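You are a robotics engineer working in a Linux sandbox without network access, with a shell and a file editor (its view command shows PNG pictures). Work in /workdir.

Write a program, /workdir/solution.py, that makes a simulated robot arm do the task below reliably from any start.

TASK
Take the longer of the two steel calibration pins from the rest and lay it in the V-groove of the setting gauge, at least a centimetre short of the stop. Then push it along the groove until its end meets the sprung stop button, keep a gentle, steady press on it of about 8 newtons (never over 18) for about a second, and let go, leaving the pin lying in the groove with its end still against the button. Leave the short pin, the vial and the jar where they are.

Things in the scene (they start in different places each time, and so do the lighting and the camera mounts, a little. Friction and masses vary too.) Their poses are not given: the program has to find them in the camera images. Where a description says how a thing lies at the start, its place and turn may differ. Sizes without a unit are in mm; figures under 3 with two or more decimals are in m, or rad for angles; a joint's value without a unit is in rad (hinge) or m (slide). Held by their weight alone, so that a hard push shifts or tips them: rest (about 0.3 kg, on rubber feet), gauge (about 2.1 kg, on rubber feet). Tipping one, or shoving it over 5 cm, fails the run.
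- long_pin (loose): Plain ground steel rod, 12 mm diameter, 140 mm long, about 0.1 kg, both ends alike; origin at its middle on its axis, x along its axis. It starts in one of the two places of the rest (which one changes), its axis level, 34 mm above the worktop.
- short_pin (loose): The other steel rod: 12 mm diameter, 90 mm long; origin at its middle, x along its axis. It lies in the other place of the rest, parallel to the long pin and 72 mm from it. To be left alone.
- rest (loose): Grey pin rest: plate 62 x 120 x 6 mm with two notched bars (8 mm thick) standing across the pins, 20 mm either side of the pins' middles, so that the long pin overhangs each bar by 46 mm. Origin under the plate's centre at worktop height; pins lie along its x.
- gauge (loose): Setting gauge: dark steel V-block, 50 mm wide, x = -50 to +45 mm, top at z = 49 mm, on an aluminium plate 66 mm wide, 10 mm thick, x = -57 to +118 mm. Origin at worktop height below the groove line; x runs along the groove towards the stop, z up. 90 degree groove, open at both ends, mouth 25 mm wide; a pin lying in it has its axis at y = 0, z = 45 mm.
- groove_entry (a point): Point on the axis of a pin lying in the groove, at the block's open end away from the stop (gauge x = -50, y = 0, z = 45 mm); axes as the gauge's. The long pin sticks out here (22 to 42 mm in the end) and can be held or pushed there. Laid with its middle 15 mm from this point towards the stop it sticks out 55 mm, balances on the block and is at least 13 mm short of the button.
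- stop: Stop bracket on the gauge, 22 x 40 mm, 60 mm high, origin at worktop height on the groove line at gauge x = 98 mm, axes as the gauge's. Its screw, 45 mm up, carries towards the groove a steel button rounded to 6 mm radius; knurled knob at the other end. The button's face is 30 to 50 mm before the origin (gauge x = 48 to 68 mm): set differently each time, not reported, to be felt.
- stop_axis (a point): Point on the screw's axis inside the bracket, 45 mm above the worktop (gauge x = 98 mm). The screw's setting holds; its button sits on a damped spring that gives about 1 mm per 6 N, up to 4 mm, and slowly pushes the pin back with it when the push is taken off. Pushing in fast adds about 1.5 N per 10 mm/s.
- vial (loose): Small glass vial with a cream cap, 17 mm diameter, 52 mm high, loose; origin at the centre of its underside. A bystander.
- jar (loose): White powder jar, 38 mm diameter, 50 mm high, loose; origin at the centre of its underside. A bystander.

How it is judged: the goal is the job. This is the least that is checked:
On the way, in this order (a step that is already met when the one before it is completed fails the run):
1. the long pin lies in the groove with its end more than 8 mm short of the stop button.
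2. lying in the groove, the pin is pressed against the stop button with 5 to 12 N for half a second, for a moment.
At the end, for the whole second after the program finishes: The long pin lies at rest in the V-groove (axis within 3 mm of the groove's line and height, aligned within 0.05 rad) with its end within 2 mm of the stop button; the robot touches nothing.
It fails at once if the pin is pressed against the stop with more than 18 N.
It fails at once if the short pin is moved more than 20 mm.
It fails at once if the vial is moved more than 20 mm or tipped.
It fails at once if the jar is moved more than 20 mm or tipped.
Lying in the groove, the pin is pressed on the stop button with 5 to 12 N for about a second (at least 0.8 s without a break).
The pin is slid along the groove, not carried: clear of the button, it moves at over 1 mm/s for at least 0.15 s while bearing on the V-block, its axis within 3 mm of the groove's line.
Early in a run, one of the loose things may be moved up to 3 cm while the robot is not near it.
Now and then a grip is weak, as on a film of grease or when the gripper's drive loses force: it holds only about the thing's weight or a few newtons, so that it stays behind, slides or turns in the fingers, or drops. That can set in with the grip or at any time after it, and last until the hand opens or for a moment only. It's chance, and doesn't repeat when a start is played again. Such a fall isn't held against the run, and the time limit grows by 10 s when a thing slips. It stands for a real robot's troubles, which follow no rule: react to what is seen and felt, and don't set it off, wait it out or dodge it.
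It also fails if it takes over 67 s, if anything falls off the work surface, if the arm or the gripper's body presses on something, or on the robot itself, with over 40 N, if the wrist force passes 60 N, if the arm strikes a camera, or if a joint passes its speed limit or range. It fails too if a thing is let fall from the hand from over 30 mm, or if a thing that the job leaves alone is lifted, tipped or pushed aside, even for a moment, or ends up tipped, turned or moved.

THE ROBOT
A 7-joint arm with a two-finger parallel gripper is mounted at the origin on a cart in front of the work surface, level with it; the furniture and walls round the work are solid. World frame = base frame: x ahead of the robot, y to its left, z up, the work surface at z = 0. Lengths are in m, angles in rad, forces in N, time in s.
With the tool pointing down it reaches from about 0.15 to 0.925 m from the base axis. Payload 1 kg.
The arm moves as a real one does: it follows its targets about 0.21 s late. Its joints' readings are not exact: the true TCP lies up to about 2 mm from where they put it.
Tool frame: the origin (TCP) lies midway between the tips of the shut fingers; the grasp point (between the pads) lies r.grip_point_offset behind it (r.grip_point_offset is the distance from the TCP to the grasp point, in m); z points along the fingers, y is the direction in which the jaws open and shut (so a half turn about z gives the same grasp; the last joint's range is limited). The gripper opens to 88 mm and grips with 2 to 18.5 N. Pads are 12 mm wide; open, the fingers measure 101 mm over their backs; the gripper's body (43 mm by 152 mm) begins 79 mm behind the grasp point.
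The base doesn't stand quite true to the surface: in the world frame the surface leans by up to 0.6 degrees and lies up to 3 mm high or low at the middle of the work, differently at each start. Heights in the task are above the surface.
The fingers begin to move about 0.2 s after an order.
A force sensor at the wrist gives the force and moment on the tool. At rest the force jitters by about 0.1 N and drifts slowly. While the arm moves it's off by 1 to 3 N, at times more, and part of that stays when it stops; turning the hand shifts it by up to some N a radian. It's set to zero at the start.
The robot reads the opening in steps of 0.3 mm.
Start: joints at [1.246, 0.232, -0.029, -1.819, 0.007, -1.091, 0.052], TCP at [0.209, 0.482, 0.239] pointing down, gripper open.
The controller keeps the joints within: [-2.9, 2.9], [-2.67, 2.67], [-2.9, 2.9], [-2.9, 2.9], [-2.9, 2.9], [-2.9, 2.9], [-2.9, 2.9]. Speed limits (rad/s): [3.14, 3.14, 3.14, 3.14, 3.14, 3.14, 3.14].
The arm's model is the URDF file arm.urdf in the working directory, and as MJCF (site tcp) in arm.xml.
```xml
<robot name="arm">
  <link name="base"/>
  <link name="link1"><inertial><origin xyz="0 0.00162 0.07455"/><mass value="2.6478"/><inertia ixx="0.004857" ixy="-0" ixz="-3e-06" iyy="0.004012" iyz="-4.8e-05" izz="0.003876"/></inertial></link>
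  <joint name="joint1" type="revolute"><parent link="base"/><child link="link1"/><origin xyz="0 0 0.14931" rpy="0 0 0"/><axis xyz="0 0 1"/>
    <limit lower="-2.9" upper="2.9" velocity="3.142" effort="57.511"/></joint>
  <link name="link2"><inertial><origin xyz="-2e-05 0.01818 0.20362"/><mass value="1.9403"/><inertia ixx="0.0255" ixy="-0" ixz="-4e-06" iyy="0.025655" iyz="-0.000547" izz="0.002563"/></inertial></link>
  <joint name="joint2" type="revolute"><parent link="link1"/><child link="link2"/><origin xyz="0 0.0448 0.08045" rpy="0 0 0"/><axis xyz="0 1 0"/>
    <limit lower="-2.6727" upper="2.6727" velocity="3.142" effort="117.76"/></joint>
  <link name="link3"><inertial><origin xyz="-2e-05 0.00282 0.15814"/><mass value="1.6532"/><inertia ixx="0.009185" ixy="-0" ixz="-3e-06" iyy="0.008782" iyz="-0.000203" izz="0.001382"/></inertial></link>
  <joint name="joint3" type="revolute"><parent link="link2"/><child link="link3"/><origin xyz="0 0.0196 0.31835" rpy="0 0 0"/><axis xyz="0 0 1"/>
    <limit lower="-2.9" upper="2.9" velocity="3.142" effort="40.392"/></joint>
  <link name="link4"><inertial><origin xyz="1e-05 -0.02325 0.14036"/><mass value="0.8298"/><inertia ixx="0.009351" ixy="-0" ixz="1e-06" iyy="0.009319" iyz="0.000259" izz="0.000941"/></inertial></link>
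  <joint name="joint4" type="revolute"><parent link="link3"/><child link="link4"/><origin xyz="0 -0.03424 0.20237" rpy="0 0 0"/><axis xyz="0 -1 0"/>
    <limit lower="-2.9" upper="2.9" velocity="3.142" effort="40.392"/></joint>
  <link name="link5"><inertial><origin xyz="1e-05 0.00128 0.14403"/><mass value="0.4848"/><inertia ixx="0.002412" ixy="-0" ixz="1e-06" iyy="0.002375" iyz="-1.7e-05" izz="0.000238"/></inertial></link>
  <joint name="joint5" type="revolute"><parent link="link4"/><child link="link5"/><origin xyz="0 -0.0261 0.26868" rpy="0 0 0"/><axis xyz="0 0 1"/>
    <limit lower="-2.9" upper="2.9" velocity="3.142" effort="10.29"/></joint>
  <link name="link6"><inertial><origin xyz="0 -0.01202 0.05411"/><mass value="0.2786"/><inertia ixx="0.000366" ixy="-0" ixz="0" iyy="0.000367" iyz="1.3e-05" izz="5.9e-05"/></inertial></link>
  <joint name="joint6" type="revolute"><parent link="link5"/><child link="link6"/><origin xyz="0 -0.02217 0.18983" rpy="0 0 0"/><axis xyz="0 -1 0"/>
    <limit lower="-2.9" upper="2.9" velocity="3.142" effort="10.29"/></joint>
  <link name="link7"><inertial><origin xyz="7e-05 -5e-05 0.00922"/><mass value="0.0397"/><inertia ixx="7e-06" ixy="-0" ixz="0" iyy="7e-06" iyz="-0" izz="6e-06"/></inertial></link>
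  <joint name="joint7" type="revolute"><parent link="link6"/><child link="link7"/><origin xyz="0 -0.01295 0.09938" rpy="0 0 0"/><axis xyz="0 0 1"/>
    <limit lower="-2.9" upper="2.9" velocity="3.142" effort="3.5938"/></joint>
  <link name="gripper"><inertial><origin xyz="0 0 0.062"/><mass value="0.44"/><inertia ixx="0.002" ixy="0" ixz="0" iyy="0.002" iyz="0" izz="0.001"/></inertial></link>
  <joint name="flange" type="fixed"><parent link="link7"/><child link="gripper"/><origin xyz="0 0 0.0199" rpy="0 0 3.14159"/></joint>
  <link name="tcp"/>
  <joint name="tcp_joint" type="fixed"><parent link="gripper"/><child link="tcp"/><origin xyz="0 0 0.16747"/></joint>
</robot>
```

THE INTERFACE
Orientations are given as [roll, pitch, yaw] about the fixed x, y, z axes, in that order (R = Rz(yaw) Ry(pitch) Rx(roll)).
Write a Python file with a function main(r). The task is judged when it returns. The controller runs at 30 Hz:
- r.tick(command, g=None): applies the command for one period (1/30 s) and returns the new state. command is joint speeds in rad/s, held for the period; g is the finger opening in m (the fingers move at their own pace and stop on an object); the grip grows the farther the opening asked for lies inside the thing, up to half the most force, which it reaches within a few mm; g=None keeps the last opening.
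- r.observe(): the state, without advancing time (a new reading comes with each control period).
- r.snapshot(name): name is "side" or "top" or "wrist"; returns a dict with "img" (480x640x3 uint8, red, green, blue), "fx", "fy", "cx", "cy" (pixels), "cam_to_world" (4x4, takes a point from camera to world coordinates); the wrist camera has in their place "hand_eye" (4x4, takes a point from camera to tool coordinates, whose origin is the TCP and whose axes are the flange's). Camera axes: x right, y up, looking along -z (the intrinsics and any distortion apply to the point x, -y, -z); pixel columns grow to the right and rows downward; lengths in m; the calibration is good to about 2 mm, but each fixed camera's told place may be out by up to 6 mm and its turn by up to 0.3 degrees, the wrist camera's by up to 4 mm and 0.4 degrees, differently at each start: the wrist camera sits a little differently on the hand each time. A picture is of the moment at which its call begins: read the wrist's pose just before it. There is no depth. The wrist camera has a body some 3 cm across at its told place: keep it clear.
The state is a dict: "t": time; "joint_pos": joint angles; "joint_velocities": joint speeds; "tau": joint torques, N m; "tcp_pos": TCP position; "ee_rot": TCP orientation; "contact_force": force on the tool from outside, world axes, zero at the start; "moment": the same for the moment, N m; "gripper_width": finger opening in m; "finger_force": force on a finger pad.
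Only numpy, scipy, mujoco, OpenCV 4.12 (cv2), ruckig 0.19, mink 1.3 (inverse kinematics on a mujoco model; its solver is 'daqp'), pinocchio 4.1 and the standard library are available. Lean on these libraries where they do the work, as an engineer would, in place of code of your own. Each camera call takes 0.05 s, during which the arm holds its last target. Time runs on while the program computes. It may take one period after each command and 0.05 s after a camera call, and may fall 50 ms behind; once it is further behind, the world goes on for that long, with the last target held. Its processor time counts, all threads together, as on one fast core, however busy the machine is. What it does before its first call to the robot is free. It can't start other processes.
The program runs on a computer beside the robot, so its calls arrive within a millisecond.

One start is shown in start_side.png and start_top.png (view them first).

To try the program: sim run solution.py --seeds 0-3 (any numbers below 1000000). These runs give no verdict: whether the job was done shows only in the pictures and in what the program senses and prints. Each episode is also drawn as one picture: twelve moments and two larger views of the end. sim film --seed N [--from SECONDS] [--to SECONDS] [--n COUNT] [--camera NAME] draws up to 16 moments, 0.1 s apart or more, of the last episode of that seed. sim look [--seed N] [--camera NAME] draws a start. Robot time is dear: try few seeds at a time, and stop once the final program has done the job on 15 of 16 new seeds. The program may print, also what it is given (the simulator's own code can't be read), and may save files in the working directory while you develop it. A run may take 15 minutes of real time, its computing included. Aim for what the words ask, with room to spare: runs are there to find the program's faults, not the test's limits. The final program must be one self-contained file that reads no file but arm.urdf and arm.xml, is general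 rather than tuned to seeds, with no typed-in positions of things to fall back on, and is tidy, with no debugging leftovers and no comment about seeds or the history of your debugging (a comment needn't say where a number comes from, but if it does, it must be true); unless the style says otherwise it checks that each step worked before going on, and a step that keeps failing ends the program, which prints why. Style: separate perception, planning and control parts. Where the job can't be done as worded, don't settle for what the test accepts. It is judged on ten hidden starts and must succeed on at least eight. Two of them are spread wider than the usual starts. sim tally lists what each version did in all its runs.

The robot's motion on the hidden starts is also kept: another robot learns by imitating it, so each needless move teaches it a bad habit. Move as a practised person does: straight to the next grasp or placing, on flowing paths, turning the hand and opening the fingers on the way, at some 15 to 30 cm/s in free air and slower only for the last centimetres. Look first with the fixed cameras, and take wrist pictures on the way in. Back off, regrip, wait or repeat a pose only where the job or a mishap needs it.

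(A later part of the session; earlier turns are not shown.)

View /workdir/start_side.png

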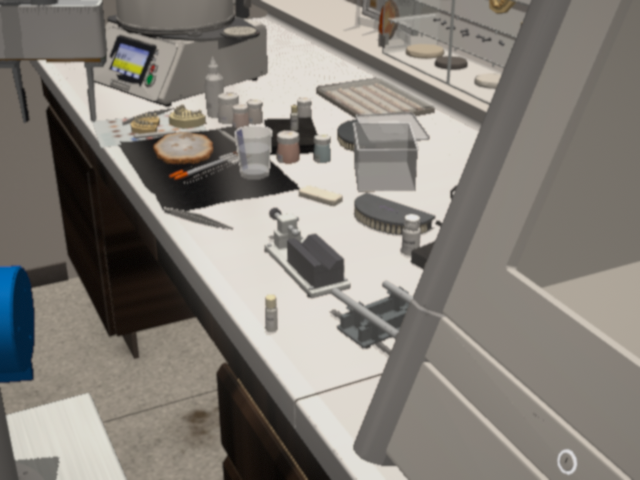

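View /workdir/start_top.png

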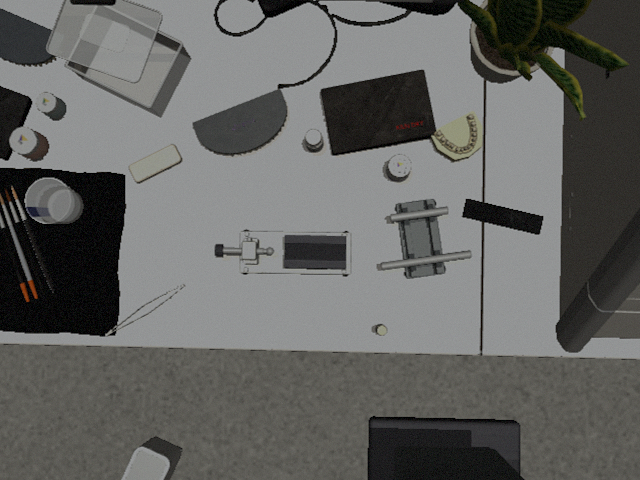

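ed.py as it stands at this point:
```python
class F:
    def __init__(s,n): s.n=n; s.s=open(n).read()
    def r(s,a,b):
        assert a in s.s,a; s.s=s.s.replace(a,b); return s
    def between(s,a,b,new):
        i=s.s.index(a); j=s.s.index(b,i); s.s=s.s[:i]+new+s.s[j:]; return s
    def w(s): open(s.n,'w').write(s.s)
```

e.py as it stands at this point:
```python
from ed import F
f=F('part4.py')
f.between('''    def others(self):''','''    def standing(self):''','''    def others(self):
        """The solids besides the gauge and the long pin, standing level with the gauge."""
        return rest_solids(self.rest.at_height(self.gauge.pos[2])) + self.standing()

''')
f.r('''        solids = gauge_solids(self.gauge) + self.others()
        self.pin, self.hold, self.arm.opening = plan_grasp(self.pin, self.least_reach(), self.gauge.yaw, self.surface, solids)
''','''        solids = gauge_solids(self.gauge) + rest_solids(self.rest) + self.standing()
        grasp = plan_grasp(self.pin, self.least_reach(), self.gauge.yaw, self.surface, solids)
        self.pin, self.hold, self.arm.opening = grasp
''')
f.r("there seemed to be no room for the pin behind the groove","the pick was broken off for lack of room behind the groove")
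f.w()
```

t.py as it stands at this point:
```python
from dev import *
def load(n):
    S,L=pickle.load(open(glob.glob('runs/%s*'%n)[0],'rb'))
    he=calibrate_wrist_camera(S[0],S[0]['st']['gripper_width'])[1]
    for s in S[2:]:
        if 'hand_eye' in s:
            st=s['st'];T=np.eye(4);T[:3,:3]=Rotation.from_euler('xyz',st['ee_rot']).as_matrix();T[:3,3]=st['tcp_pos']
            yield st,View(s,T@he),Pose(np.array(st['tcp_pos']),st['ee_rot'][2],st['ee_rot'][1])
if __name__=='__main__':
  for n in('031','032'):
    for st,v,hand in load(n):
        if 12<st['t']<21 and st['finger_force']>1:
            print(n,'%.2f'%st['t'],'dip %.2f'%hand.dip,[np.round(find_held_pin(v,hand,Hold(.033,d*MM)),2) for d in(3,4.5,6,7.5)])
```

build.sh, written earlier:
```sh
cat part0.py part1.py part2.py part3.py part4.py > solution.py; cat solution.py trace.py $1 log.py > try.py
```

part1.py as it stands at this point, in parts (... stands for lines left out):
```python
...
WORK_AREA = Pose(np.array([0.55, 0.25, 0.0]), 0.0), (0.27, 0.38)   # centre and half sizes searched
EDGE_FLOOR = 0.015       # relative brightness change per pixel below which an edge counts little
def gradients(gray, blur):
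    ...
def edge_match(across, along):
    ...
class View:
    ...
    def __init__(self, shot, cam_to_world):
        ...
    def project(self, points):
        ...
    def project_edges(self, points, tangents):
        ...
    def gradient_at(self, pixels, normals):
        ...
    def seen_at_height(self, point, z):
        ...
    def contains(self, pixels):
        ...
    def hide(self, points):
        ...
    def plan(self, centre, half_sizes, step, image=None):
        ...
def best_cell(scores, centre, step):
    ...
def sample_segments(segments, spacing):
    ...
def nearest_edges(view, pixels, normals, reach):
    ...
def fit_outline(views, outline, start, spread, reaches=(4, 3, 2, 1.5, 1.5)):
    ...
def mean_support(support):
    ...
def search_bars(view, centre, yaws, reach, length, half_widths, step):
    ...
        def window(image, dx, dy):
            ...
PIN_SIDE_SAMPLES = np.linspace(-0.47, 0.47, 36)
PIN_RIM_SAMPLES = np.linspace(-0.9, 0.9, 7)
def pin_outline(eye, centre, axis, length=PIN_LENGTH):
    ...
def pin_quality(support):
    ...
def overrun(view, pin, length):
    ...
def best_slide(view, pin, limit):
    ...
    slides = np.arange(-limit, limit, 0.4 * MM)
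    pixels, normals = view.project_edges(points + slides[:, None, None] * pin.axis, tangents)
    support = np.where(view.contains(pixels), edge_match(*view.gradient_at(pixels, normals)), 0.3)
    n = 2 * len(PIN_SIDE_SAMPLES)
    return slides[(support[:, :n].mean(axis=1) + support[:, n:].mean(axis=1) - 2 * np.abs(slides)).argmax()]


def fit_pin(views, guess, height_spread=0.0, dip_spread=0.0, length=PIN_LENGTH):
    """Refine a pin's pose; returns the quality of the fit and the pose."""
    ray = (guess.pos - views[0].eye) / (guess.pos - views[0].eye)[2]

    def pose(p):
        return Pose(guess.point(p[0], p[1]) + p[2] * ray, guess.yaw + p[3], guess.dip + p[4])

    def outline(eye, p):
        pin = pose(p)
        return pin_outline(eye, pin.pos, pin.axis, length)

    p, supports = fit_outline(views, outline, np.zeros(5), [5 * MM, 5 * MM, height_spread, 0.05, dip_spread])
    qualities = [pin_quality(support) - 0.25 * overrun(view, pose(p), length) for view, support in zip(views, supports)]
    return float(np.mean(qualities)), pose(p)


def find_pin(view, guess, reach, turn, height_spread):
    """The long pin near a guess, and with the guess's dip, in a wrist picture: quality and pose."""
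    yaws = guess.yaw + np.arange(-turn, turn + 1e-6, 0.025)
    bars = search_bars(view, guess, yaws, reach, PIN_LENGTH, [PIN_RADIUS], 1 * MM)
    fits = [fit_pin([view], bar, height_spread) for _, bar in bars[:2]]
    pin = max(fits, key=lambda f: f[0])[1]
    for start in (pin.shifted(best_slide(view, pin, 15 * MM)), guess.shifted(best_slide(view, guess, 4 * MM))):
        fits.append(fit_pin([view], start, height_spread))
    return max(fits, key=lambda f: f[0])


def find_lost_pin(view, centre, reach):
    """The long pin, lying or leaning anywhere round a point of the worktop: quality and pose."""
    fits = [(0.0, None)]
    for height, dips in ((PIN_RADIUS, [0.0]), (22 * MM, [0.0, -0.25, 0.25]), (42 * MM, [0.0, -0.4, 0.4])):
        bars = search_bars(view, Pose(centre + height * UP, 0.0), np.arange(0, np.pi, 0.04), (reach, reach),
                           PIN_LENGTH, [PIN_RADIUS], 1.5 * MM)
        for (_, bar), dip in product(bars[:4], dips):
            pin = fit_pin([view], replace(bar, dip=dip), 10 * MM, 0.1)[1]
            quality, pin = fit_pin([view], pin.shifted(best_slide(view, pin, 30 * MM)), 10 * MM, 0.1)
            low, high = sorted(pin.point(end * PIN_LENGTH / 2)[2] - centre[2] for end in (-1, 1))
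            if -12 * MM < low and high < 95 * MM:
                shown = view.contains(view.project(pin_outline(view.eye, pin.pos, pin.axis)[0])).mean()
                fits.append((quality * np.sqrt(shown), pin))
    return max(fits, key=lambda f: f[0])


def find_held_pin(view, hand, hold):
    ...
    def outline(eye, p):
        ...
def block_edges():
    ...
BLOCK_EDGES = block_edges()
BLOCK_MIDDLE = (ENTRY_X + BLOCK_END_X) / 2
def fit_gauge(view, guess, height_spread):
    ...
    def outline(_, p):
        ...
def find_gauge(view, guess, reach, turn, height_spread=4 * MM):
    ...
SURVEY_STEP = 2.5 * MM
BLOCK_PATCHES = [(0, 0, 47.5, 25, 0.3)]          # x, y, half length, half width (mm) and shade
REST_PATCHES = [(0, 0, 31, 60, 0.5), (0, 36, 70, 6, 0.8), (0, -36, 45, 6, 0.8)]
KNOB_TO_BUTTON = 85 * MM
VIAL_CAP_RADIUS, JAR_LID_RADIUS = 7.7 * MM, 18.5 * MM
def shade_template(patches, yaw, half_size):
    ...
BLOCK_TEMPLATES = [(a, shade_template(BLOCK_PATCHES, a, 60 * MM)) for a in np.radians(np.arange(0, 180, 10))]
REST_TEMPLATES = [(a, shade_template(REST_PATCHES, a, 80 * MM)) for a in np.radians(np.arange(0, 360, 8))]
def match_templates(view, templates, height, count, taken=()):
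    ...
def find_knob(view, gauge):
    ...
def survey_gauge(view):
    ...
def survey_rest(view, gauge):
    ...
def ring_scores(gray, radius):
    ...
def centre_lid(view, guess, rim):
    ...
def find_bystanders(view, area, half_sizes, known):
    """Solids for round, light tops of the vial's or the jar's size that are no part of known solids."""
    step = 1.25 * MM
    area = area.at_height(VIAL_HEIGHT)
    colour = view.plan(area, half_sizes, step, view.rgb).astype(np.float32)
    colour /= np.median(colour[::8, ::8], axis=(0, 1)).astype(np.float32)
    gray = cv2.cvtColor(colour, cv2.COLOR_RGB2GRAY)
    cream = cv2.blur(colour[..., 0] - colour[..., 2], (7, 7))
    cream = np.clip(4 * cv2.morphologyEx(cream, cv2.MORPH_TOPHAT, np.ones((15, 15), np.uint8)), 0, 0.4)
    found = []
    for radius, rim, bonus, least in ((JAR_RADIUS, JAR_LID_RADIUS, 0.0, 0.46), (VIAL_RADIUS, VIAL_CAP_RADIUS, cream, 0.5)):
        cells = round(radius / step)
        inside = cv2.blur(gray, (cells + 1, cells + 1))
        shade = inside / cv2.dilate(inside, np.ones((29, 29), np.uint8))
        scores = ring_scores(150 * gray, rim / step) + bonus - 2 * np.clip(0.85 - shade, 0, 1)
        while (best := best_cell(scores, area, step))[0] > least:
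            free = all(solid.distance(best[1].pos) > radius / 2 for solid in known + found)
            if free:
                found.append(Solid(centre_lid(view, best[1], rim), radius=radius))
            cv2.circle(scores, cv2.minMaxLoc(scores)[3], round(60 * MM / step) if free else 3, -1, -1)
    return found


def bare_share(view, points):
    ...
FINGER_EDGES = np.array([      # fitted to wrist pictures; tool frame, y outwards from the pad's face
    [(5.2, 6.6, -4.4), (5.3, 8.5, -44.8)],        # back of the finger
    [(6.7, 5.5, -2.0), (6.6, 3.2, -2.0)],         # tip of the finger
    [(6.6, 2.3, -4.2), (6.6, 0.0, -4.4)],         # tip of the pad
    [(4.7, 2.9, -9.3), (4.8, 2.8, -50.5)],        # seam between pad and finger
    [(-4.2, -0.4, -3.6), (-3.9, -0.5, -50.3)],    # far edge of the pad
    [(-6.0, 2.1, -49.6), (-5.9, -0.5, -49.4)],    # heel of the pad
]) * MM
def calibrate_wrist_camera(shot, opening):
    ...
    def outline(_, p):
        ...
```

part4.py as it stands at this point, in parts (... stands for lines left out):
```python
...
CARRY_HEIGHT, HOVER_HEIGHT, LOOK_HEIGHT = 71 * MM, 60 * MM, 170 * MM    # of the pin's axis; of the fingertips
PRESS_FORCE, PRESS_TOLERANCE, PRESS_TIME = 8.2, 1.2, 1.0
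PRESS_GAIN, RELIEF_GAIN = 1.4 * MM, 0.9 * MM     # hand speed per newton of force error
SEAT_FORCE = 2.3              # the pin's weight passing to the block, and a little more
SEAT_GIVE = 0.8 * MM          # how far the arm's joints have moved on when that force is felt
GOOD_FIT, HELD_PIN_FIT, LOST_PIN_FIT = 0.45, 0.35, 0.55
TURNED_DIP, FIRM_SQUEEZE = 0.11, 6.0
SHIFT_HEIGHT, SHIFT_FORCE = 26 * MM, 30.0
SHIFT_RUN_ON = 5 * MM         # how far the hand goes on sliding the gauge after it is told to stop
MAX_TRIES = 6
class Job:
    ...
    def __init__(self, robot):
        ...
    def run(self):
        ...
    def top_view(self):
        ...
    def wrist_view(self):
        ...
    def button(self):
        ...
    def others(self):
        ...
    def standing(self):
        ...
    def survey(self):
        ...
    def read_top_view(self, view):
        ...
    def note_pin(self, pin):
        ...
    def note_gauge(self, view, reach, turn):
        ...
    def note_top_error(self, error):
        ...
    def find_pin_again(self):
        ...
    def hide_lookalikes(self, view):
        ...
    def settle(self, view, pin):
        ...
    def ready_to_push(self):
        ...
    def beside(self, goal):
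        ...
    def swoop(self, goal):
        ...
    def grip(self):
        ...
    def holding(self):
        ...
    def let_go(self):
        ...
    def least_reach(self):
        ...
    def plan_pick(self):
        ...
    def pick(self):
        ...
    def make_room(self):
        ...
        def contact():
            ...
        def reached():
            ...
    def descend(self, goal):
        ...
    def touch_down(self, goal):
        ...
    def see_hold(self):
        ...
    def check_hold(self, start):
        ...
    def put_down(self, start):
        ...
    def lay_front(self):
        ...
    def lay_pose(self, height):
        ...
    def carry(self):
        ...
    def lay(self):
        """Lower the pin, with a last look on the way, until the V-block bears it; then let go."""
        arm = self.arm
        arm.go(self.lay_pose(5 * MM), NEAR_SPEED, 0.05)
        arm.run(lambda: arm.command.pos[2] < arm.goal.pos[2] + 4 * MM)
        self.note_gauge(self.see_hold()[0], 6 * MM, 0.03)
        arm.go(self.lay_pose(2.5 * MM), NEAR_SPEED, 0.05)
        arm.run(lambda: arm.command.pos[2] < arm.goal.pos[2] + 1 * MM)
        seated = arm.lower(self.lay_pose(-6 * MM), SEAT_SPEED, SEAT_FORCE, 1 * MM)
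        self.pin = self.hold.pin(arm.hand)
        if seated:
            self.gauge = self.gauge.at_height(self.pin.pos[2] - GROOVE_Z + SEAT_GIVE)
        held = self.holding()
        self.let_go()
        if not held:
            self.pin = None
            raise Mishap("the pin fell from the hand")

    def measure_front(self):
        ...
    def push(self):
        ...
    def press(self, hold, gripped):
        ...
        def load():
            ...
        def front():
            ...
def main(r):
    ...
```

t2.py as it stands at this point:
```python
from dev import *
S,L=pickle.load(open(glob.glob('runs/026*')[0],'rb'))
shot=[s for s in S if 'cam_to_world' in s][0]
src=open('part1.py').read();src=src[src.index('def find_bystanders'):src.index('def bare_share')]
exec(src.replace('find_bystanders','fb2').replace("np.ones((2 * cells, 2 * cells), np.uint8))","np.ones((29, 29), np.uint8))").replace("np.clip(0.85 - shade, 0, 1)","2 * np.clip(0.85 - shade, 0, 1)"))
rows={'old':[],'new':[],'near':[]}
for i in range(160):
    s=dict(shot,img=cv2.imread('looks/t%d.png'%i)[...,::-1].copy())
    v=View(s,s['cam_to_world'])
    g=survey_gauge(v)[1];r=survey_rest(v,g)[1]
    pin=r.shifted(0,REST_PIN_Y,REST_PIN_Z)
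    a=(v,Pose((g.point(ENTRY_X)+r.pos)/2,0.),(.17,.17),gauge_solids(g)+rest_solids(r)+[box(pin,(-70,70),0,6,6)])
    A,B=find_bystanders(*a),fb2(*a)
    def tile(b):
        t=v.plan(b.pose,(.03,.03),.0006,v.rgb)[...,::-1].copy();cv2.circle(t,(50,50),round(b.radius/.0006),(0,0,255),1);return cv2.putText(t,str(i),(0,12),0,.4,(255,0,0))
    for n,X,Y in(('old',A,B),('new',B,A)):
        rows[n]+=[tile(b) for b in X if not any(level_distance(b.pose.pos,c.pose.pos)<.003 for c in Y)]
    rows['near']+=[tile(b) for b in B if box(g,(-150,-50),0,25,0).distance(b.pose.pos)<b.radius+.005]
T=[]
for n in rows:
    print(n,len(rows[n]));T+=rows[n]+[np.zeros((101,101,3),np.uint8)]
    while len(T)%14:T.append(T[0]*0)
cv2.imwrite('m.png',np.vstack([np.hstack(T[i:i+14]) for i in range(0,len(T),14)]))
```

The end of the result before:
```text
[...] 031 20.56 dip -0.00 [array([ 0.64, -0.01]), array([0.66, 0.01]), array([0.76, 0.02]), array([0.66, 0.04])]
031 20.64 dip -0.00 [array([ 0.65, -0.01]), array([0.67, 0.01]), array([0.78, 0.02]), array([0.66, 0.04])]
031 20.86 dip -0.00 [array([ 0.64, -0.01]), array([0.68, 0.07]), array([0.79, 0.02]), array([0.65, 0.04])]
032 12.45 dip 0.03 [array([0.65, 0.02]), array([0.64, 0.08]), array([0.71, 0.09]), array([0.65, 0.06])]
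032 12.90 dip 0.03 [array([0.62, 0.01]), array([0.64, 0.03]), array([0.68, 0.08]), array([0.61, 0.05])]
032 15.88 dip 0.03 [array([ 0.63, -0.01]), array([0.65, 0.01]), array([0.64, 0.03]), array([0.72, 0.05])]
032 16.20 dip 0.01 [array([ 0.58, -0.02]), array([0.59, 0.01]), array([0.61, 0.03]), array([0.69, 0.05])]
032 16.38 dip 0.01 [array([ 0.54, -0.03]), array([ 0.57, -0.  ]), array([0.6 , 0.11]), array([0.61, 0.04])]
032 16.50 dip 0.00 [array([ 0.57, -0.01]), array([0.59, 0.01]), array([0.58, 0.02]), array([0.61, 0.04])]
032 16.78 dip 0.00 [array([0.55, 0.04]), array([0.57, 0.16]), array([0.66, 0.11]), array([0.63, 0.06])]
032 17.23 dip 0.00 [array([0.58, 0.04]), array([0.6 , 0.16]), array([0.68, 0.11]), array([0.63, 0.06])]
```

```bash
cd /workdir; cat > e.py <<'EOF'
from ed import F
f=F('part2.py')
f.r('''SHORTEST_REACH = 33 * MM      # the pads just miss the rest's bar; farther out the pin turns in them more easily
''','''USUAL_REACH = 33 * MM         # the pads just miss the rest's bar; farther out the pin turns in them more easily
WORKTOP_REACH = 23 * MM       # on the worktop only the pads' tips get hold of the pin
''')
f.r("def plan_lay(gauge, button, solids):","def plan_lay(gauge, button, reach, solids):").r("SHORTEST_REACH - reach_for","reach - reach_for").w()
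f=F('part4.py')
f.r('''        return max(SHORTEST_REACH, reach_for(plan_lay(self.gauge, self.button, self.others())))
''','''        reach = WORKTOP_REACH if self.pin.pos[2] < self.surface + 2.5 * PIN_RADIUS else USUAL_REACH
        return max(reach, reach_for(plan_lay(self.gauge, self.button, reach, self.others())))
''')
f.r('''        return min(plan_lay(self.gauge, self.button, self.others()), self.hold.reach - reach_for(0.0) + 1.5 * MM)
''','''        reach = self.hold.reach
        return min(plan_lay(self.gauge, self.button, reach, self.others()), reach - reach_for(0.0) + 1.5 * MM)
''').r("SHORTEST_REACH","USUAL_REACH").r("MAX_TRIES = 6","MAX_TRIES = 7").w()
EOF
python3 e.py; (echo "SALT=1;DELAY=(.7,2.4);MODES=['drop'];WEAK=.0117"; cat inject.py) > inj.py; sh build.sh inj.py; sim run try.py --seeds 22-25 | grep -v "calibrate\|survey_\|held_pin\|find_gauge\|plan_shift"
```

```text
undefined set() unused {'main', '_', '__init__'} long []
seed 22: ran (43.03 s, 0.18 s of it while the program computed)
  peaks (forces smoothed over 0.04 s; joint_speed as a share of its limit): {'wrist_N': 8.54, 'joint_speed': 0.19}
  printed:
      0.12 find_bystanders S([627.4 128.6] 19) S([422.4 228.8] 8) [27ms]
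      button 56.5
      2.85 find_pin 0.7493 P([479.  172.4  32.6] 1.563 0.00) [31ms]
      3.03 find_pin 0.8388 P([479.2 172.5  32.7] 1.563 0.00) [35ms]
      3.75 find_bystanders S([629.1 129. ] 19) S([422.4 229.3] 8) [42ms]
    INJECT {'t0': 4.1667, 'done': False, 'delay': 2.198534201394323, 'mode': np.str_('drop')}
      7.18 plan_push H(50.5 6.5 0.000) True [0ms]
      7.78 find_pin 0.6758 P([550.  287.6  42.8] 1.657 0.00) [11ms]
      7.78 .measure_front 0.0445 [23ms]
      10.97 find_pin 0.5535 P([547.3 307.3  50. ] 1.661 0.00) [19ms]
      10.97 .measure_front 0.0652 [36ms]
      12.58 find_pin 0.6403 P([548.9 300.8  43. ] 1.655 0.00) [11ms]
      12.58 .measure_front 0.0574 [24ms]
    12.6 s: the pin did not stay against the button
      12.58 plan_push H(50.5 6.5 0.000) True [4ms]
      13.60 find_pin 0.7506 P([548.8 300.6  43.1] 1.658 0.00) [11ms]
      13.60 .measure_front 0.0575 [23ms]
      15.82 find_pin 0.5749 P([548.1 304.2  45.4] 1.657 0.00) [15ms]
      15.82 .measure_front 0.0614 [27ms]
      17.43 find_pin 0.5828 P([548.8 300.8  43. ] 1.655 0.00) [16ms]
      17.43 .measure_front 0.0575 [35ms]
    17.4 s: the pin did not stay against the button
      17.43 plan_push H(50.5 6.5 0.000) True [0ms]
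      18.45 find_pin 0.7778 P([548.8 300.6  43. ] 1.657 0.00) [16ms]
      18.45 .measure_front 0.0574 [35ms]
      20.63 find_pin 0.6051 P([548.1 304.2  45.3] 1.657 0.00) [19ms]
      20.63 .measure_front 0.0614 [35ms]
      22.25 find_pin 0.5796 P([548.8 300.8  43. ] 1.656 0.00) [16ms]
      22.25 .measure_front 0.0574 [31ms]
    22.2 s: the pin did not stay against the button
      22.25 plan_push H(50.5 6.5 0.000) True [0ms]
      23.27 find_pin 0.7758 P([548.8 300.6  43. ] 1.657 0.00) [20ms]
      23.27 .measure_front 0.0574 [35ms]
      25.48 find_pin 0.6088 P([548.2 304.1  45.2] 1.657 0.00) [15ms]
      25.48 .measure_front 0.0613 [29ms]
      27.10 find_pin 0.5613 P([548.8 300.8  43. ] 1.656 0.00) [19ms]
      27.10 .measure_front 0.0574 [35ms]
    27.1 s: the pin did not stay against the button
      27.10 plan_push H(50.5 6.5 0.000) True [0ms]
      28.12 find_pin 0.7694 P([548.9 300.6  43. ] 1.657 0.00) [19ms]
      28.12 .measure_front 0.0575 [36ms]
      30.33 find_pin 0.6098 P([548.3 304.1  45.2] 1.656 0.00) [31ms]
      30.33 .measure_front 0.0613 [59ms]
      31.95 find_pin 0.5802 P([548.9 300.8  43. ] 1.655 0.00) [23ms]
      31.95 .measure_front 0.0574 [51ms]
    31.9 s: the pin did not stay against the button
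      31.95 plan_push H(50.5 6.5 0.000) True [0ms]
      32.97 find_pin 0.7601 P([548.9 300.7  43.1] 1.657 0.00) [24ms]
      32.97 .measure_front 0.0575 [46ms]
      35.22 find_pin 0.5908 P([547.4 307.6  50.1] 1.657 0.00) [19ms]
      35.22 .measure_front 0.0656 [36ms]
      36.83 find_pin 0.5946 P([548.9 300.8  43. ] 1.655 0.00) [19ms]
      36.83 .measure_front 0.0574 [38ms]
    36.8 s: the pin did not stay against the button
      36.83 plan_push H(50.5 6.5 0.000) True [0ms]
      37.85 find_pin 0.7676 P([548.9 300.6  43. ] 1.657 0.00) [11ms]
      37.85 .measure_front 0.0575 [25ms]
      40.07 find_pin 0.5611 P([547.4 307.5  50.1] 1.658 0.00) [19ms]
      40.07 .measure_front 0.0655 [36ms]
      41.68 find_pin 0.5890 P([548.9 300.8  43. ] 1.655 0.00) [11ms]
      41.68 .measure_front 0.0574 [23ms]
    41.7 s: the pin did not stay against the button
    41.7 s: stopped, because still not done after 7 tries
    log runs/036_510.pkl
seed 23: ran (18.64 s, 0.23 s of it while the program computed)
  peaks (forces smoothed over 0.04 s; joint_speed as a share of its limit): {'wrist_N': 8.01, 'joint_speed': 0.24}
  printed:
      0.12 find_bystanders S([582.8 297.2] 19) S([463.8 220.5] 8) S([680.1  78.7] 8) [31ms]
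      button 60.0
      3.26 find_pin 0.7086 P([619.5 181.   37.7] 1.911 0.00) [35ms]
      3.44 find_pin 0.7595 P([619.8 181.1  37.5] 1.911 0.00) [57ms]
      4.19 find_bystanders S([582.5 297.3] 19) S([465.5 219.1] 8) [39ms]
    INJECT {'t0': 4.575, 'done': False, 'delay': 1.6725562028685848, 'mode': np.str_('drop')}
      7.11 find_pin 0.8097 P([620.2 180.2  36.4] 1.911 0.00) [19ms]
    7.1 s: the pin slipped in the fingers
      7.49 find_bystanders S([584.  296.8] 19) S([465.  219.1] 8) [39ms]
      11.53 plan_push H(54.2 6.5 0.000) True [0ms]
      12.16 find_pin 0.6368 P([502.1 266.4  49. ] 1.333 0.00) [15ms]
      12.16 .measure_front 0.0428 [32ms]
      15.64 find_pin 0.6232 P([506.7 284.6  46.8] 1.329 0.00) [15ms]
      15.64 .measure_front 0.0623 [26ms]
      17.29 find_pin 0.7742 P([506.2 283.   46.7] 1.331 0.00) [15ms]
      17.29 .measure_front 0.0607 [28ms]
    17.3 s: done, the pin lies in the groove against the button
    log runs/034_996.pkl
seed 24: ran (17.82 s, 0.61 s of it while the program computed)
  peaks (forces smoothed over 0.04 s; joint_speed as a share of its limit): {'wrist_N': 9.65, 'joint_speed': 0.18}
  printed:
      0.12 find_bystanders S([582.7 244.6] 19) S([431.7 192.6] 8) [36ms]
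      button 58.5
      3.27 find_pin 0.5236 P([623.  126.9  27.8] 1.499 0.00) [47ms]
      3.62 find_pin 0.5114 P([622.3 127.9  26.6] 1.511 0.00) [35ms]
      4.41 find_bystanders S([581.6 245.4] 19) S([443.4 186.1] 8) [51ms]
    INJECT {'t0': 4.7917, 'done': False, 'delay': 2.357992118787139, 'mode': np.str_('drop')}
    7.7 s: the pin slipped in the fingers
      8.82 find_lost_pin 0.8622 P([419.2 229.7  37.4] 1.572 0.25) [803ms]
      8.82 .settle P([419.2 228.2  45.5] 1.574 0.00) [4ms]
      8.82 plan_push H(52.2 6.5 0.000) True [3ms]
      11.18 find_pin 0.7416 P([419.6 229.6  48.2] 1.580 0.00) [11ms]
      11.18 .measure_front 0.0372 [24ms]
      14.89 find_pin 0.6551 P([420.1 253.   45.8] 1.547 0.00) [16ms]
      14.89 .measure_front 0.0612 [31ms]
      16.48 find_pin 0.7425 P([419.5 251.6  45.8] 1.574 0.00) [15ms]
      16.48 .measure_front 0.0595 [34ms]
    16.5 s: done, the pin lies in the groove against the button
    log runs/035_573.pkl
seed 25: ran (14.09 s, 0.21 s of it while the program computed)
  peaks (forces smoothed over 0.04 s; joint_speed as a share of its limit): {'wrist_N': 8.3, 'joint_speed': 0.14}
  printed:
      0.12 find_bystanders S([628.8 191.4] 19) S([387.1 173.1] 8) [35ms]
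      button 48.0
      2.71 find_pin 0.6714 P([482.7 218.3  31.9] 1.225 0.00) [49ms]
      2.96 find_pin 0.8494 P([482.  218.5  36.1] 1.225 0.00) [31ms]
      3.71 find_bystanders S([628.7 191.7] 19) [34ms]
    INJECT {'t0': 4.0917, 'done': False, 'delay': 2.3519661023690857, 'mode': np.str_('drop')}
      7.28 plan_push H(76.0 5.0 0.000) False [0ms]
      7.91 find_pin 0.8173 P([452.1 293.8  46.6] 1.485 0.00) [23ms]
      7.91 .measure_front 0.0331 [41ms]
      11.29 find_pin 0.9050 P([453.5 310.5  46.6] 1.483 0.00) [11ms]
      11.29 .measure_front 0.0499 [22ms]
      12.74 find_pin 0.8747 P([453.1 309.   46.6] 1.487 0.00) [11ms]
      12.74 .measure_front 0.0480 [25ms]
    12.7 s: done, the pin lies in the groove against the button
    log runs/033_671.pkl
seed 22 drawn, picture: /workdir/pics/film_40_22.png
seed 23 drawn, picture: /workdir/pics/film_40_23.png
seed 24 drawn, picture: /workdir/pics/film_40_24.png
seed 25 drawn, picture: /workdir/pics/film_40_25.png
4 run
```

```bash
cd /workdir; cat > t2.py <<'EOF'
from t import *
I=[]
for n,ts in(('036',(7.78,10.97,12.58)),('035',(3.27,3.62,14.89))):
    for st,v,hand in load(n):
        if any(abs(st['t']-t)<.02 for t in ts): I.append(cv2.convertScaleAbs(v.rgb[...,::-1],alpha=1.6))
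cv2.imwrite('m.png',np.vstack([np.hstack(I[:3]),np.hstack(I[3:])]))
EOF
python3 t2.py; python3 - <<'EOF'
import pickle,glob,cv2,numpy as np
S,L=pickle.load(open(glob.glob('/workdir/runs/035*')[0],'rb'))
T=[s for s in S if 'cam_to_world' in s]
cv2.imwrite('/workdir/m0.png',np.hstack([cv2.resize(s['img'][150:400,260:500,::-1],None,fx=3,fy=3,interpolation=cv2.INTER_CUBIC) for s in T]))
EOF
```

View /workdir/m.png

View /workdir/m0.png

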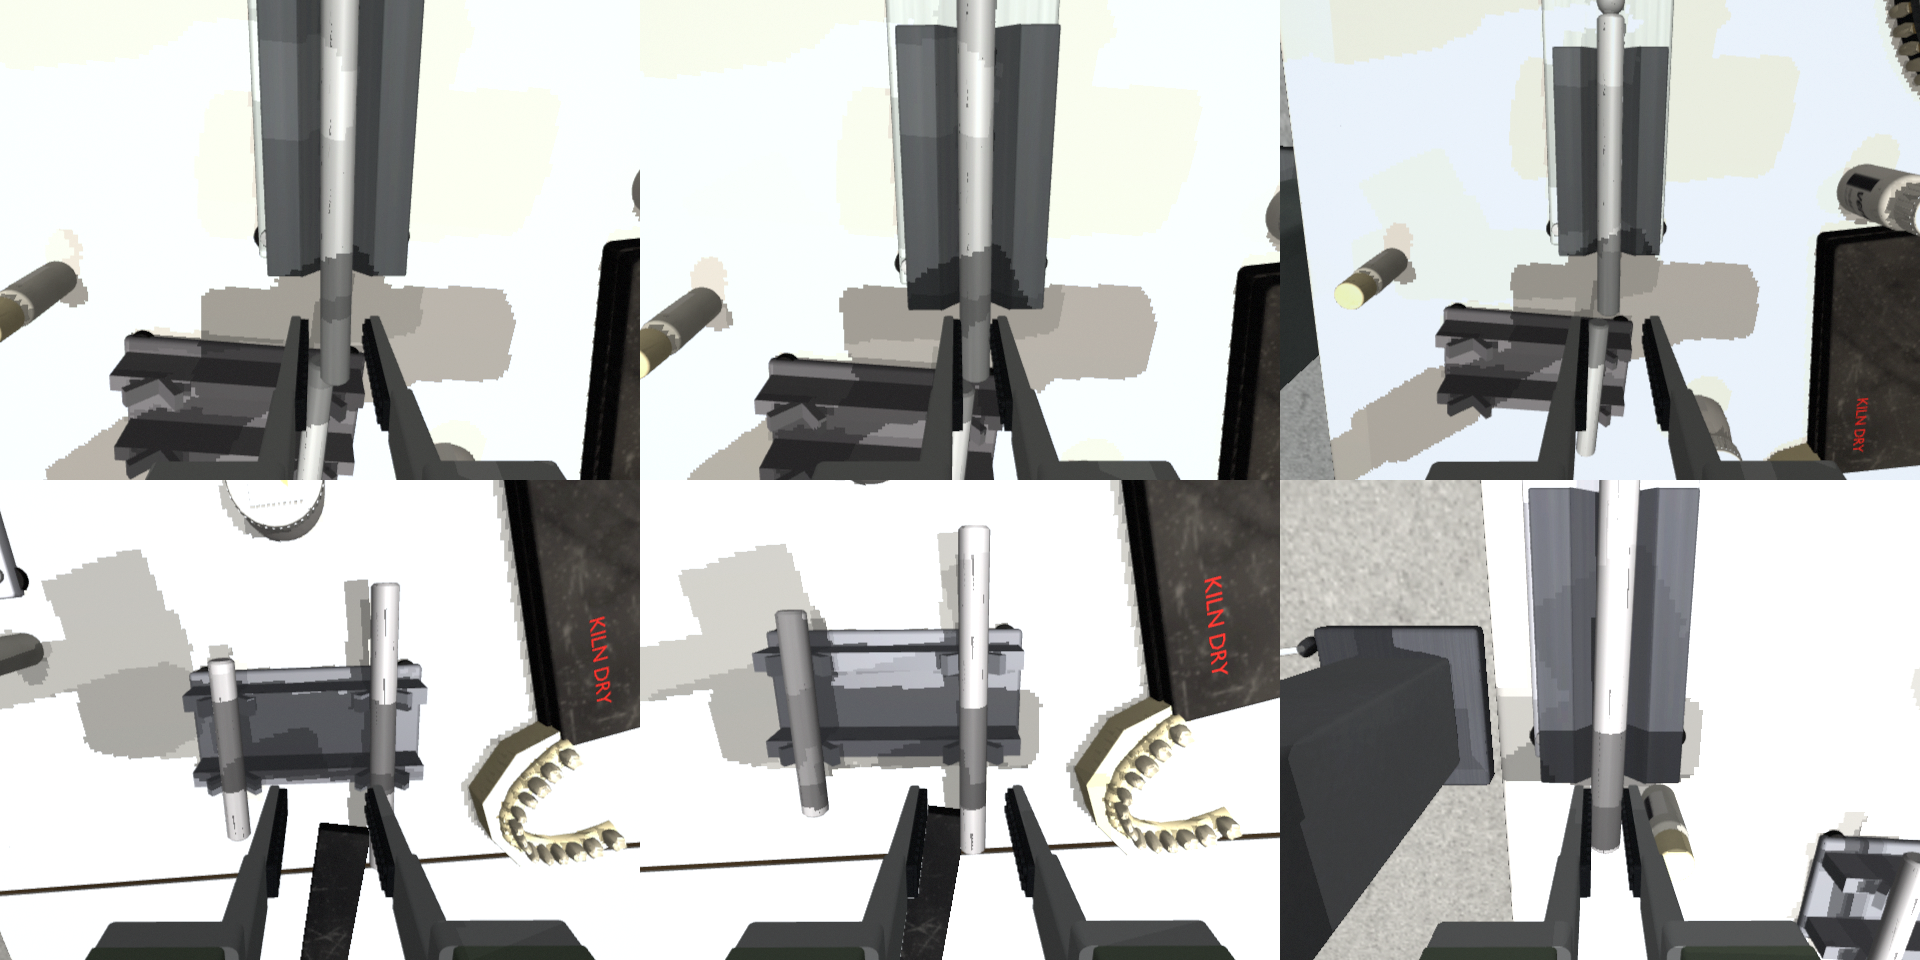

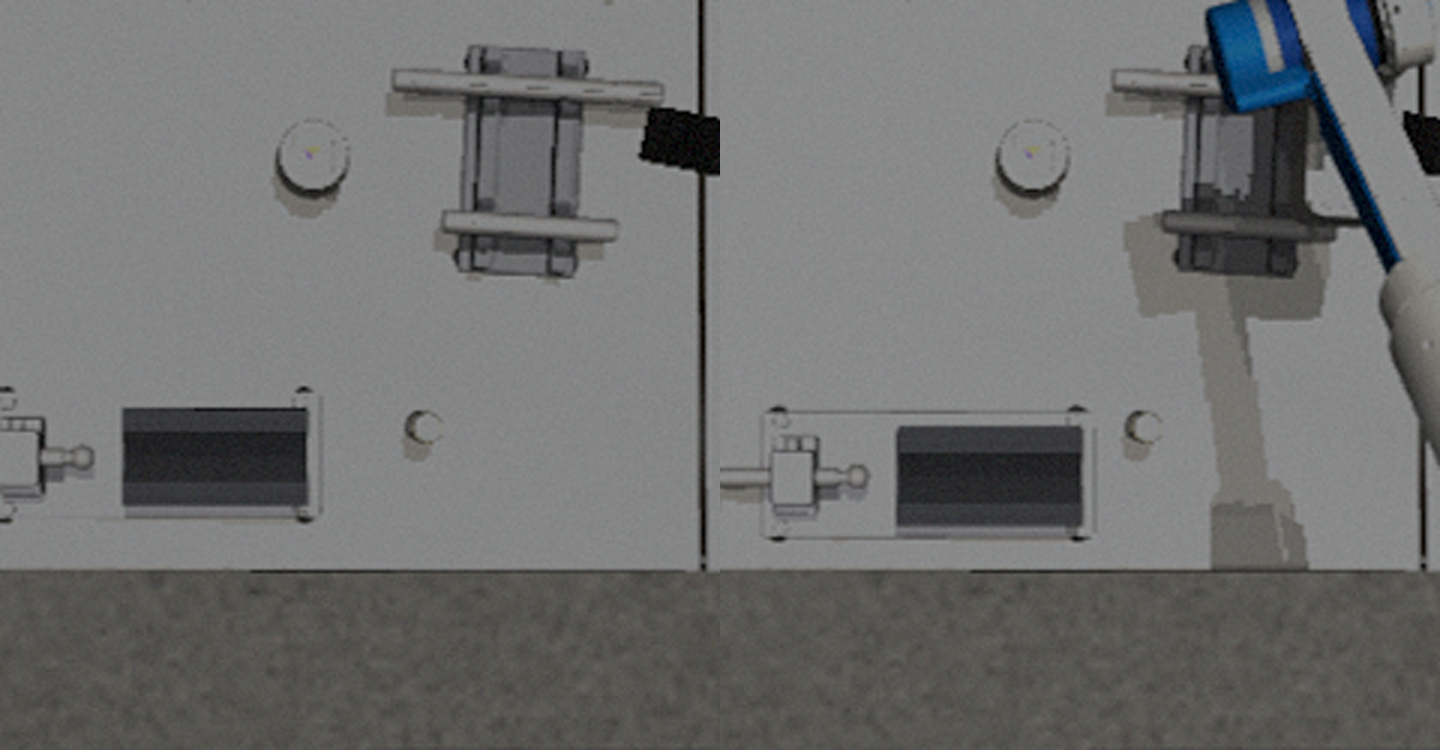

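```bash
cd /workdir; cat > t2.py <<'EOF'
from t import *
I=[]
for st,v,hand in load('036'):
    if abs(st['t']-7.78)<.02: q,g=find_gauge(v,Pose(np.array([.548,.313,-.002]),1.657),.01,.03,.002);print(q,g)
    if abs(st['t']-10.97)<.02:
        im=cv2.convertScaleAbs(v.rgb[...,::-1],alpha=2)
        print(fit_gauge(v,g,.002)); draw(im,v,g.world(BLOCK_EDGES[0]),(0,255,0))
        for dz in(-.002,0,.002,.004):
            q,h=find_gauge(v,g.moved(dz*UP),.006,.03,.002);print(dz,q,h)
        draw(im,v,h.world(BLOCK_EDGES[0]));I.append(im)
for st,v,hand in load('035'):
    if abs(st['t']-3.62)<.02:
        im=cv2.convertScaleAbs(v.rgb[...,::-1],alpha=1.3)
        for z in(.028,.031,.034,.037):
            q,p=find_pin(v,Pose(np.array([.622,.128,z]),1.5),(.04,.04),.2,.004);print(z,q,p)
            if z==.028: draw(im,v,pin_outline(v.eye,p.pos,p.axis)[0])
        draw(im,v,pin_outline(v.eye,p.pos,p.axis)[0],(0,255,0));I.append(im)
cv2.imwrite('m.png',cv2.resize(np.hstack(I),None,fx=1.5,fy=1.5))
EOF
python3 t2.py
```

View /workdir/m.png

```text
0.5390577965309434 Pose(pos=array([ 0.55,  0.31, -0.  ]), yaw=np.float64(1.6563018656326822), dip=0.0)
(0.5607036792885179, Pose(pos=array([ 0.55,  0.31, -0.  ]), yaw=np.float64(1.6566078331607863), dip=0.0))
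-0.002 0.5600116556950777 Pose(pos=array([ 0.55,  0.31, -0.  ]), yaw=np.float64(1.656471857729346), dip=0.0)
0 0.5621498735022895 Pose(pos=array([ 0.55,  0.31, -0.  ]), yaw=np.float64(1.6565074983043286), dip=0.0)
0.002 0.5609502085080906 Pose(pos=array([ 0.55,  0.31, -0.  ]), yaw=np.float64(1.656575031845763), dip=0.0)
0.004 0.5657819162695399 Pose(pos=array([ 0.55,  0.31, -0.  ]), yaw=np.float64(1.6569415033928532), dip=0.0)
0.028 0.537685991143672 Pose(pos=array([0.62, 0.13, 0.03]), yaw=np.float64(1.5233588962107383), dip=np.float64(0.0))
0.031 0.5489287986198342 Pose(pos=array([0.62, 0.13, 0.03]), yaw=np.float64(1.5106136072969016), dip=np.float64(0.0))
0.034 0.6910441726189953 Pose(pos=array([0.62, 0.13, 0.03]), yaw=np.float64(1.5147305208353332), dip=np.float64(0.0))
0.037 0.6866701014454459 Pose(pos=array([0.62, 0.13, 0.03]), yaw=np.float64(1.5147405122831858), dip=np.float64(0.0))
```

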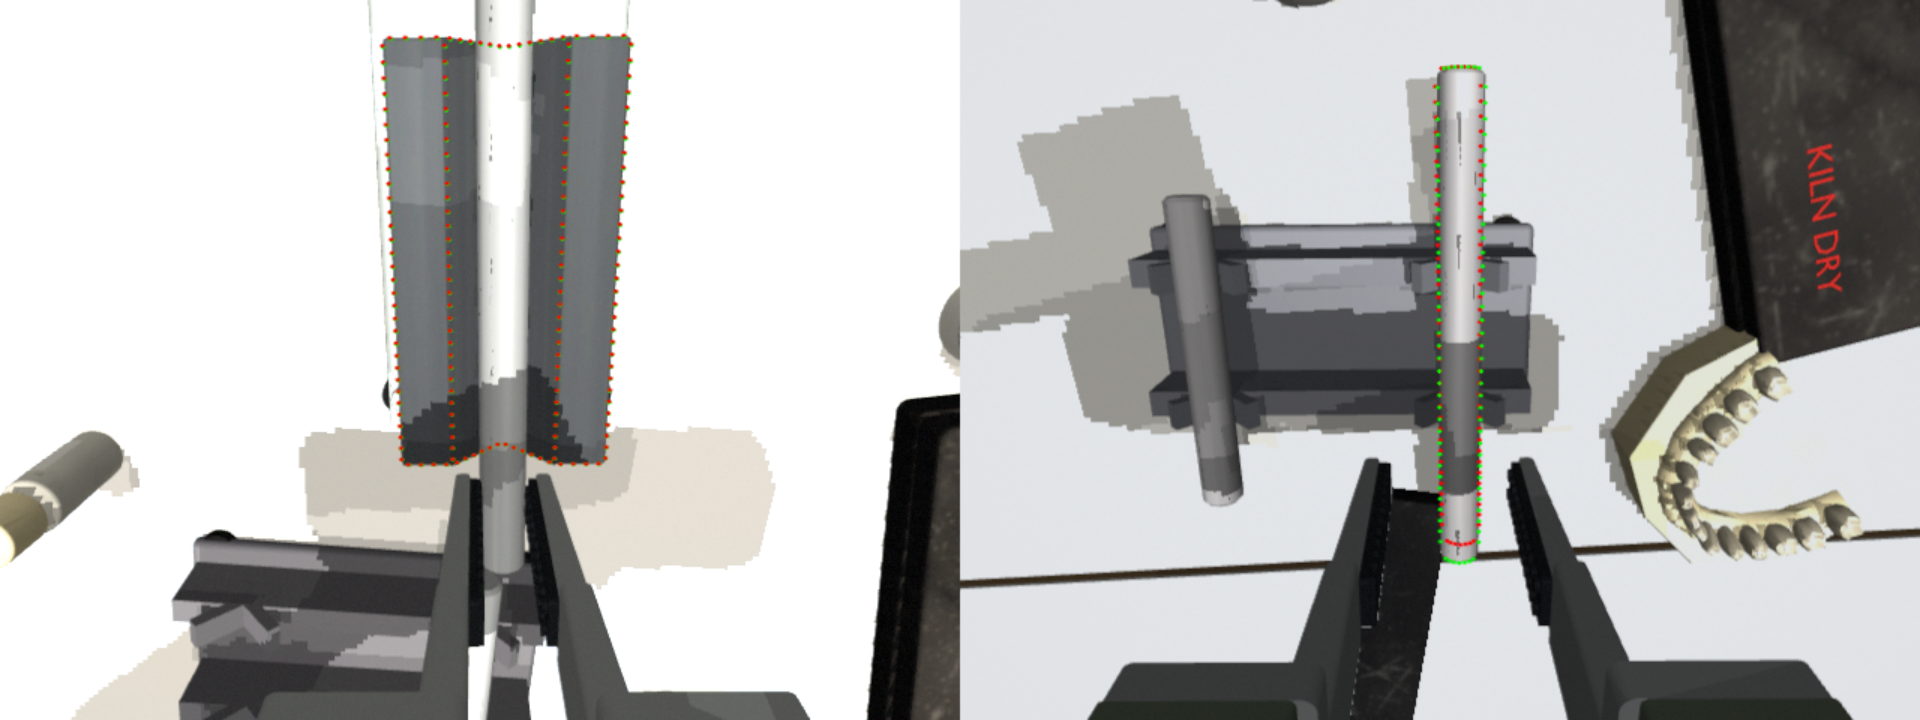

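```bash
cd /workdir; cp part1.py part1_old.py; cat > e.py <<'EOF'
from ed import F
f=F('part1.py')
f.r('''def fit_pin(views''','''def best_ends(view, pin, limit):
    """The pin, slid along its axis and along the line of sight until both of its ends meet edges."""
    points, tangents = (part[2 * len(PIN_SIDE_SAMPLES):] for part in pin_outline(view.eye, pin.pos, pin.axis))
    slides = np.arange(-limit, limit, 0.4 * MM)
    pixels, normals = view.project_edges(points + slides[:, None, None] * pin.axis, tangents)
    support = view.contains(pixels) * edge_match(*view.gradient_at(pixels, normals))
    rear, front = (half.mean(axis=1) for half in np.split(support, 2, axis=1))
    stretch = slides - slides[:, None]
    scores = rear[:, None] + front - (stretch / (20 * MM)) ** 2
    i, j = np.unravel_index(scores.argmax(), scores.shape)
    middle = pin.point((slides[i] + slides[j]) / 2)
    return replace(pin, pos=view.eye + (middle - view.eye) / (1 + stretch[i, j] / PIN_LENGTH))


def fit_pin(views''')
f.r('''    for start in (pin.shifted(best_slide(view, pin, 15 * MM)), guess.shifted(best_slide(view, guess, 4 * MM))):
        fits.append(fit_pin([view], start, height_spread))
    return max(fits, key=lambda f: f[0])
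''','''    starts = [pin.shifted(best_slide(view, pin, 15 * MM)), guess.shifted(best_slide(view, guess, 4 * MM))]
    if height_spread:
        starts.append(best_ends(view, pin, 12 * MM))
    return max(fits + [fit_pin([view], start, height_spread) for start in starts], key=lambda f: f[0])
''')
f.r("+ bonus - 2 * np.clip(0.85 - shade, 0, 1)","+ bonus - 2.5 * np.clip(0.92 - shade, 0, 1)")
f.w()
F('part4.py').r('''        if seated:
            self.gauge = self.gauge.at_height(self.pin.pos[2] - GROOVE_Z + SEAT_GIVE)
''','''        felt_height = self.pin.pos[2] - GROOVE_Z + SEAT_GIVE
        if seated and abs(felt_height - self.gauge.pos[2]) < 2 * MM:
            self.gauge = self.gauge.at_height(felt_height)
''').w()
EOF
python3 e.py; cat > t2.py <<'EOF'
from t import *
import re
src=open('part1_old.py').read()
exec(src[src.index('def find_pin('):src.index('def find_lost_pin')].replace('find_pin','fp_old'))
exec(src[src.index('def find_bystanders'):src.index('def bare_share')].replace('find_bystanders','fb_old'))
# pin height robustness on all logged approach pictures
seen=set();E=[]
for f in sorted(glob.glob('runs/*')):
    if f[-7:] in seen: continue
    seen.add(f[-7:])
    try: X=[x for x in load(f[5:8]) if x[0]['gripper_width']>.019 and x[0]['t']<4][:2]
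    except Exception as e: continue
    if len(X)<2: continue
    st,v,hand=X[-1]
    g=Pose(hand.point(.033),hand.yaw).at_height(.035)
    q,ref=max((find_pin(v,g.at_height(z),(.04,.04),.2,.004) for z in(.031,.035,.039)),key=lambda f:f[0])
    for st,v,hand in X:
        E.append([[fn(v,ref.moved(dz*MM*UP),(.04,.04),.2,.004)[1].pos[2]-ref.pos[2] for dz in(-8,-5,0,5,8)] for fn in(fp_old,find_pin)])
E=np.abs(np.array(E))*1e3;print(len(E));print((E[0::2]>2.5).sum(0),(E[1::2]>2.5).sum(0))
S,L=pickle.load(open(glob.glob('runs/035*')[0],'rb'))
shots=[s for s in S if 'cam_to_world' in s];shot=shots[0]
rows={'old':[],'new':[]}
for i in range(-2,160):
    s=shots[i] if i<0 else dict(shot,img=cv2.imread('looks/t%d.png'%i)[...,::-1].copy())
    v=View(s,s['cam_to_world'])
    g=survey_gauge(v)[1];r=survey_rest(v,g)[1]
    pin=r.shifted(0,REST_PIN_Y,REST_PIN_Z)
    a=(v,Pose((g.point(ENTRY_X)+r.pos)/2,0.),(.17,.17),gauge_solids(g)+rest_solids(r)+[box(pin,(-70,70),0,6,6)])
    A,B=fb_old(*a),find_bystanders(*a)
    def tile(b):
        t=v.plan(b.pose,(.03,.03),.0006,v.rgb)[...,::-1].copy();cv2.circle(t,(50,50),round(b.radius/.0006),(0,0,255),1);return cv2.putText(t,str(i),(0,12),0,.4,(255,0,0))
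    for n,X,Y in(('old',A,B),('new',B,A)):
        rows[n]+=[tile(b) for b in X if not any(level_distance(b.pose.pos,c.pose.pos)<.003 for c in Y)]
T=[]
for n in rows:
    print(n,len(rows[n]));T+=rows[n]+[np.zeros((101,101,3),np.uint8)]
    while len(T)%14:T.append(T[0]*0)
cv2.imwrite('m.png',np.vstack([np.hstack(T[i:i+14]) for i in range(0,len(T),14)]))
EOF
python3 t2.py
```

View /workdir/m.png

```text
40
[[14 11  3  2  2]
 [ 4  4  3  2  3]] [[12  4  0  1  2]
 [ 0  0  0  0  1]]
old 45
new 9
```

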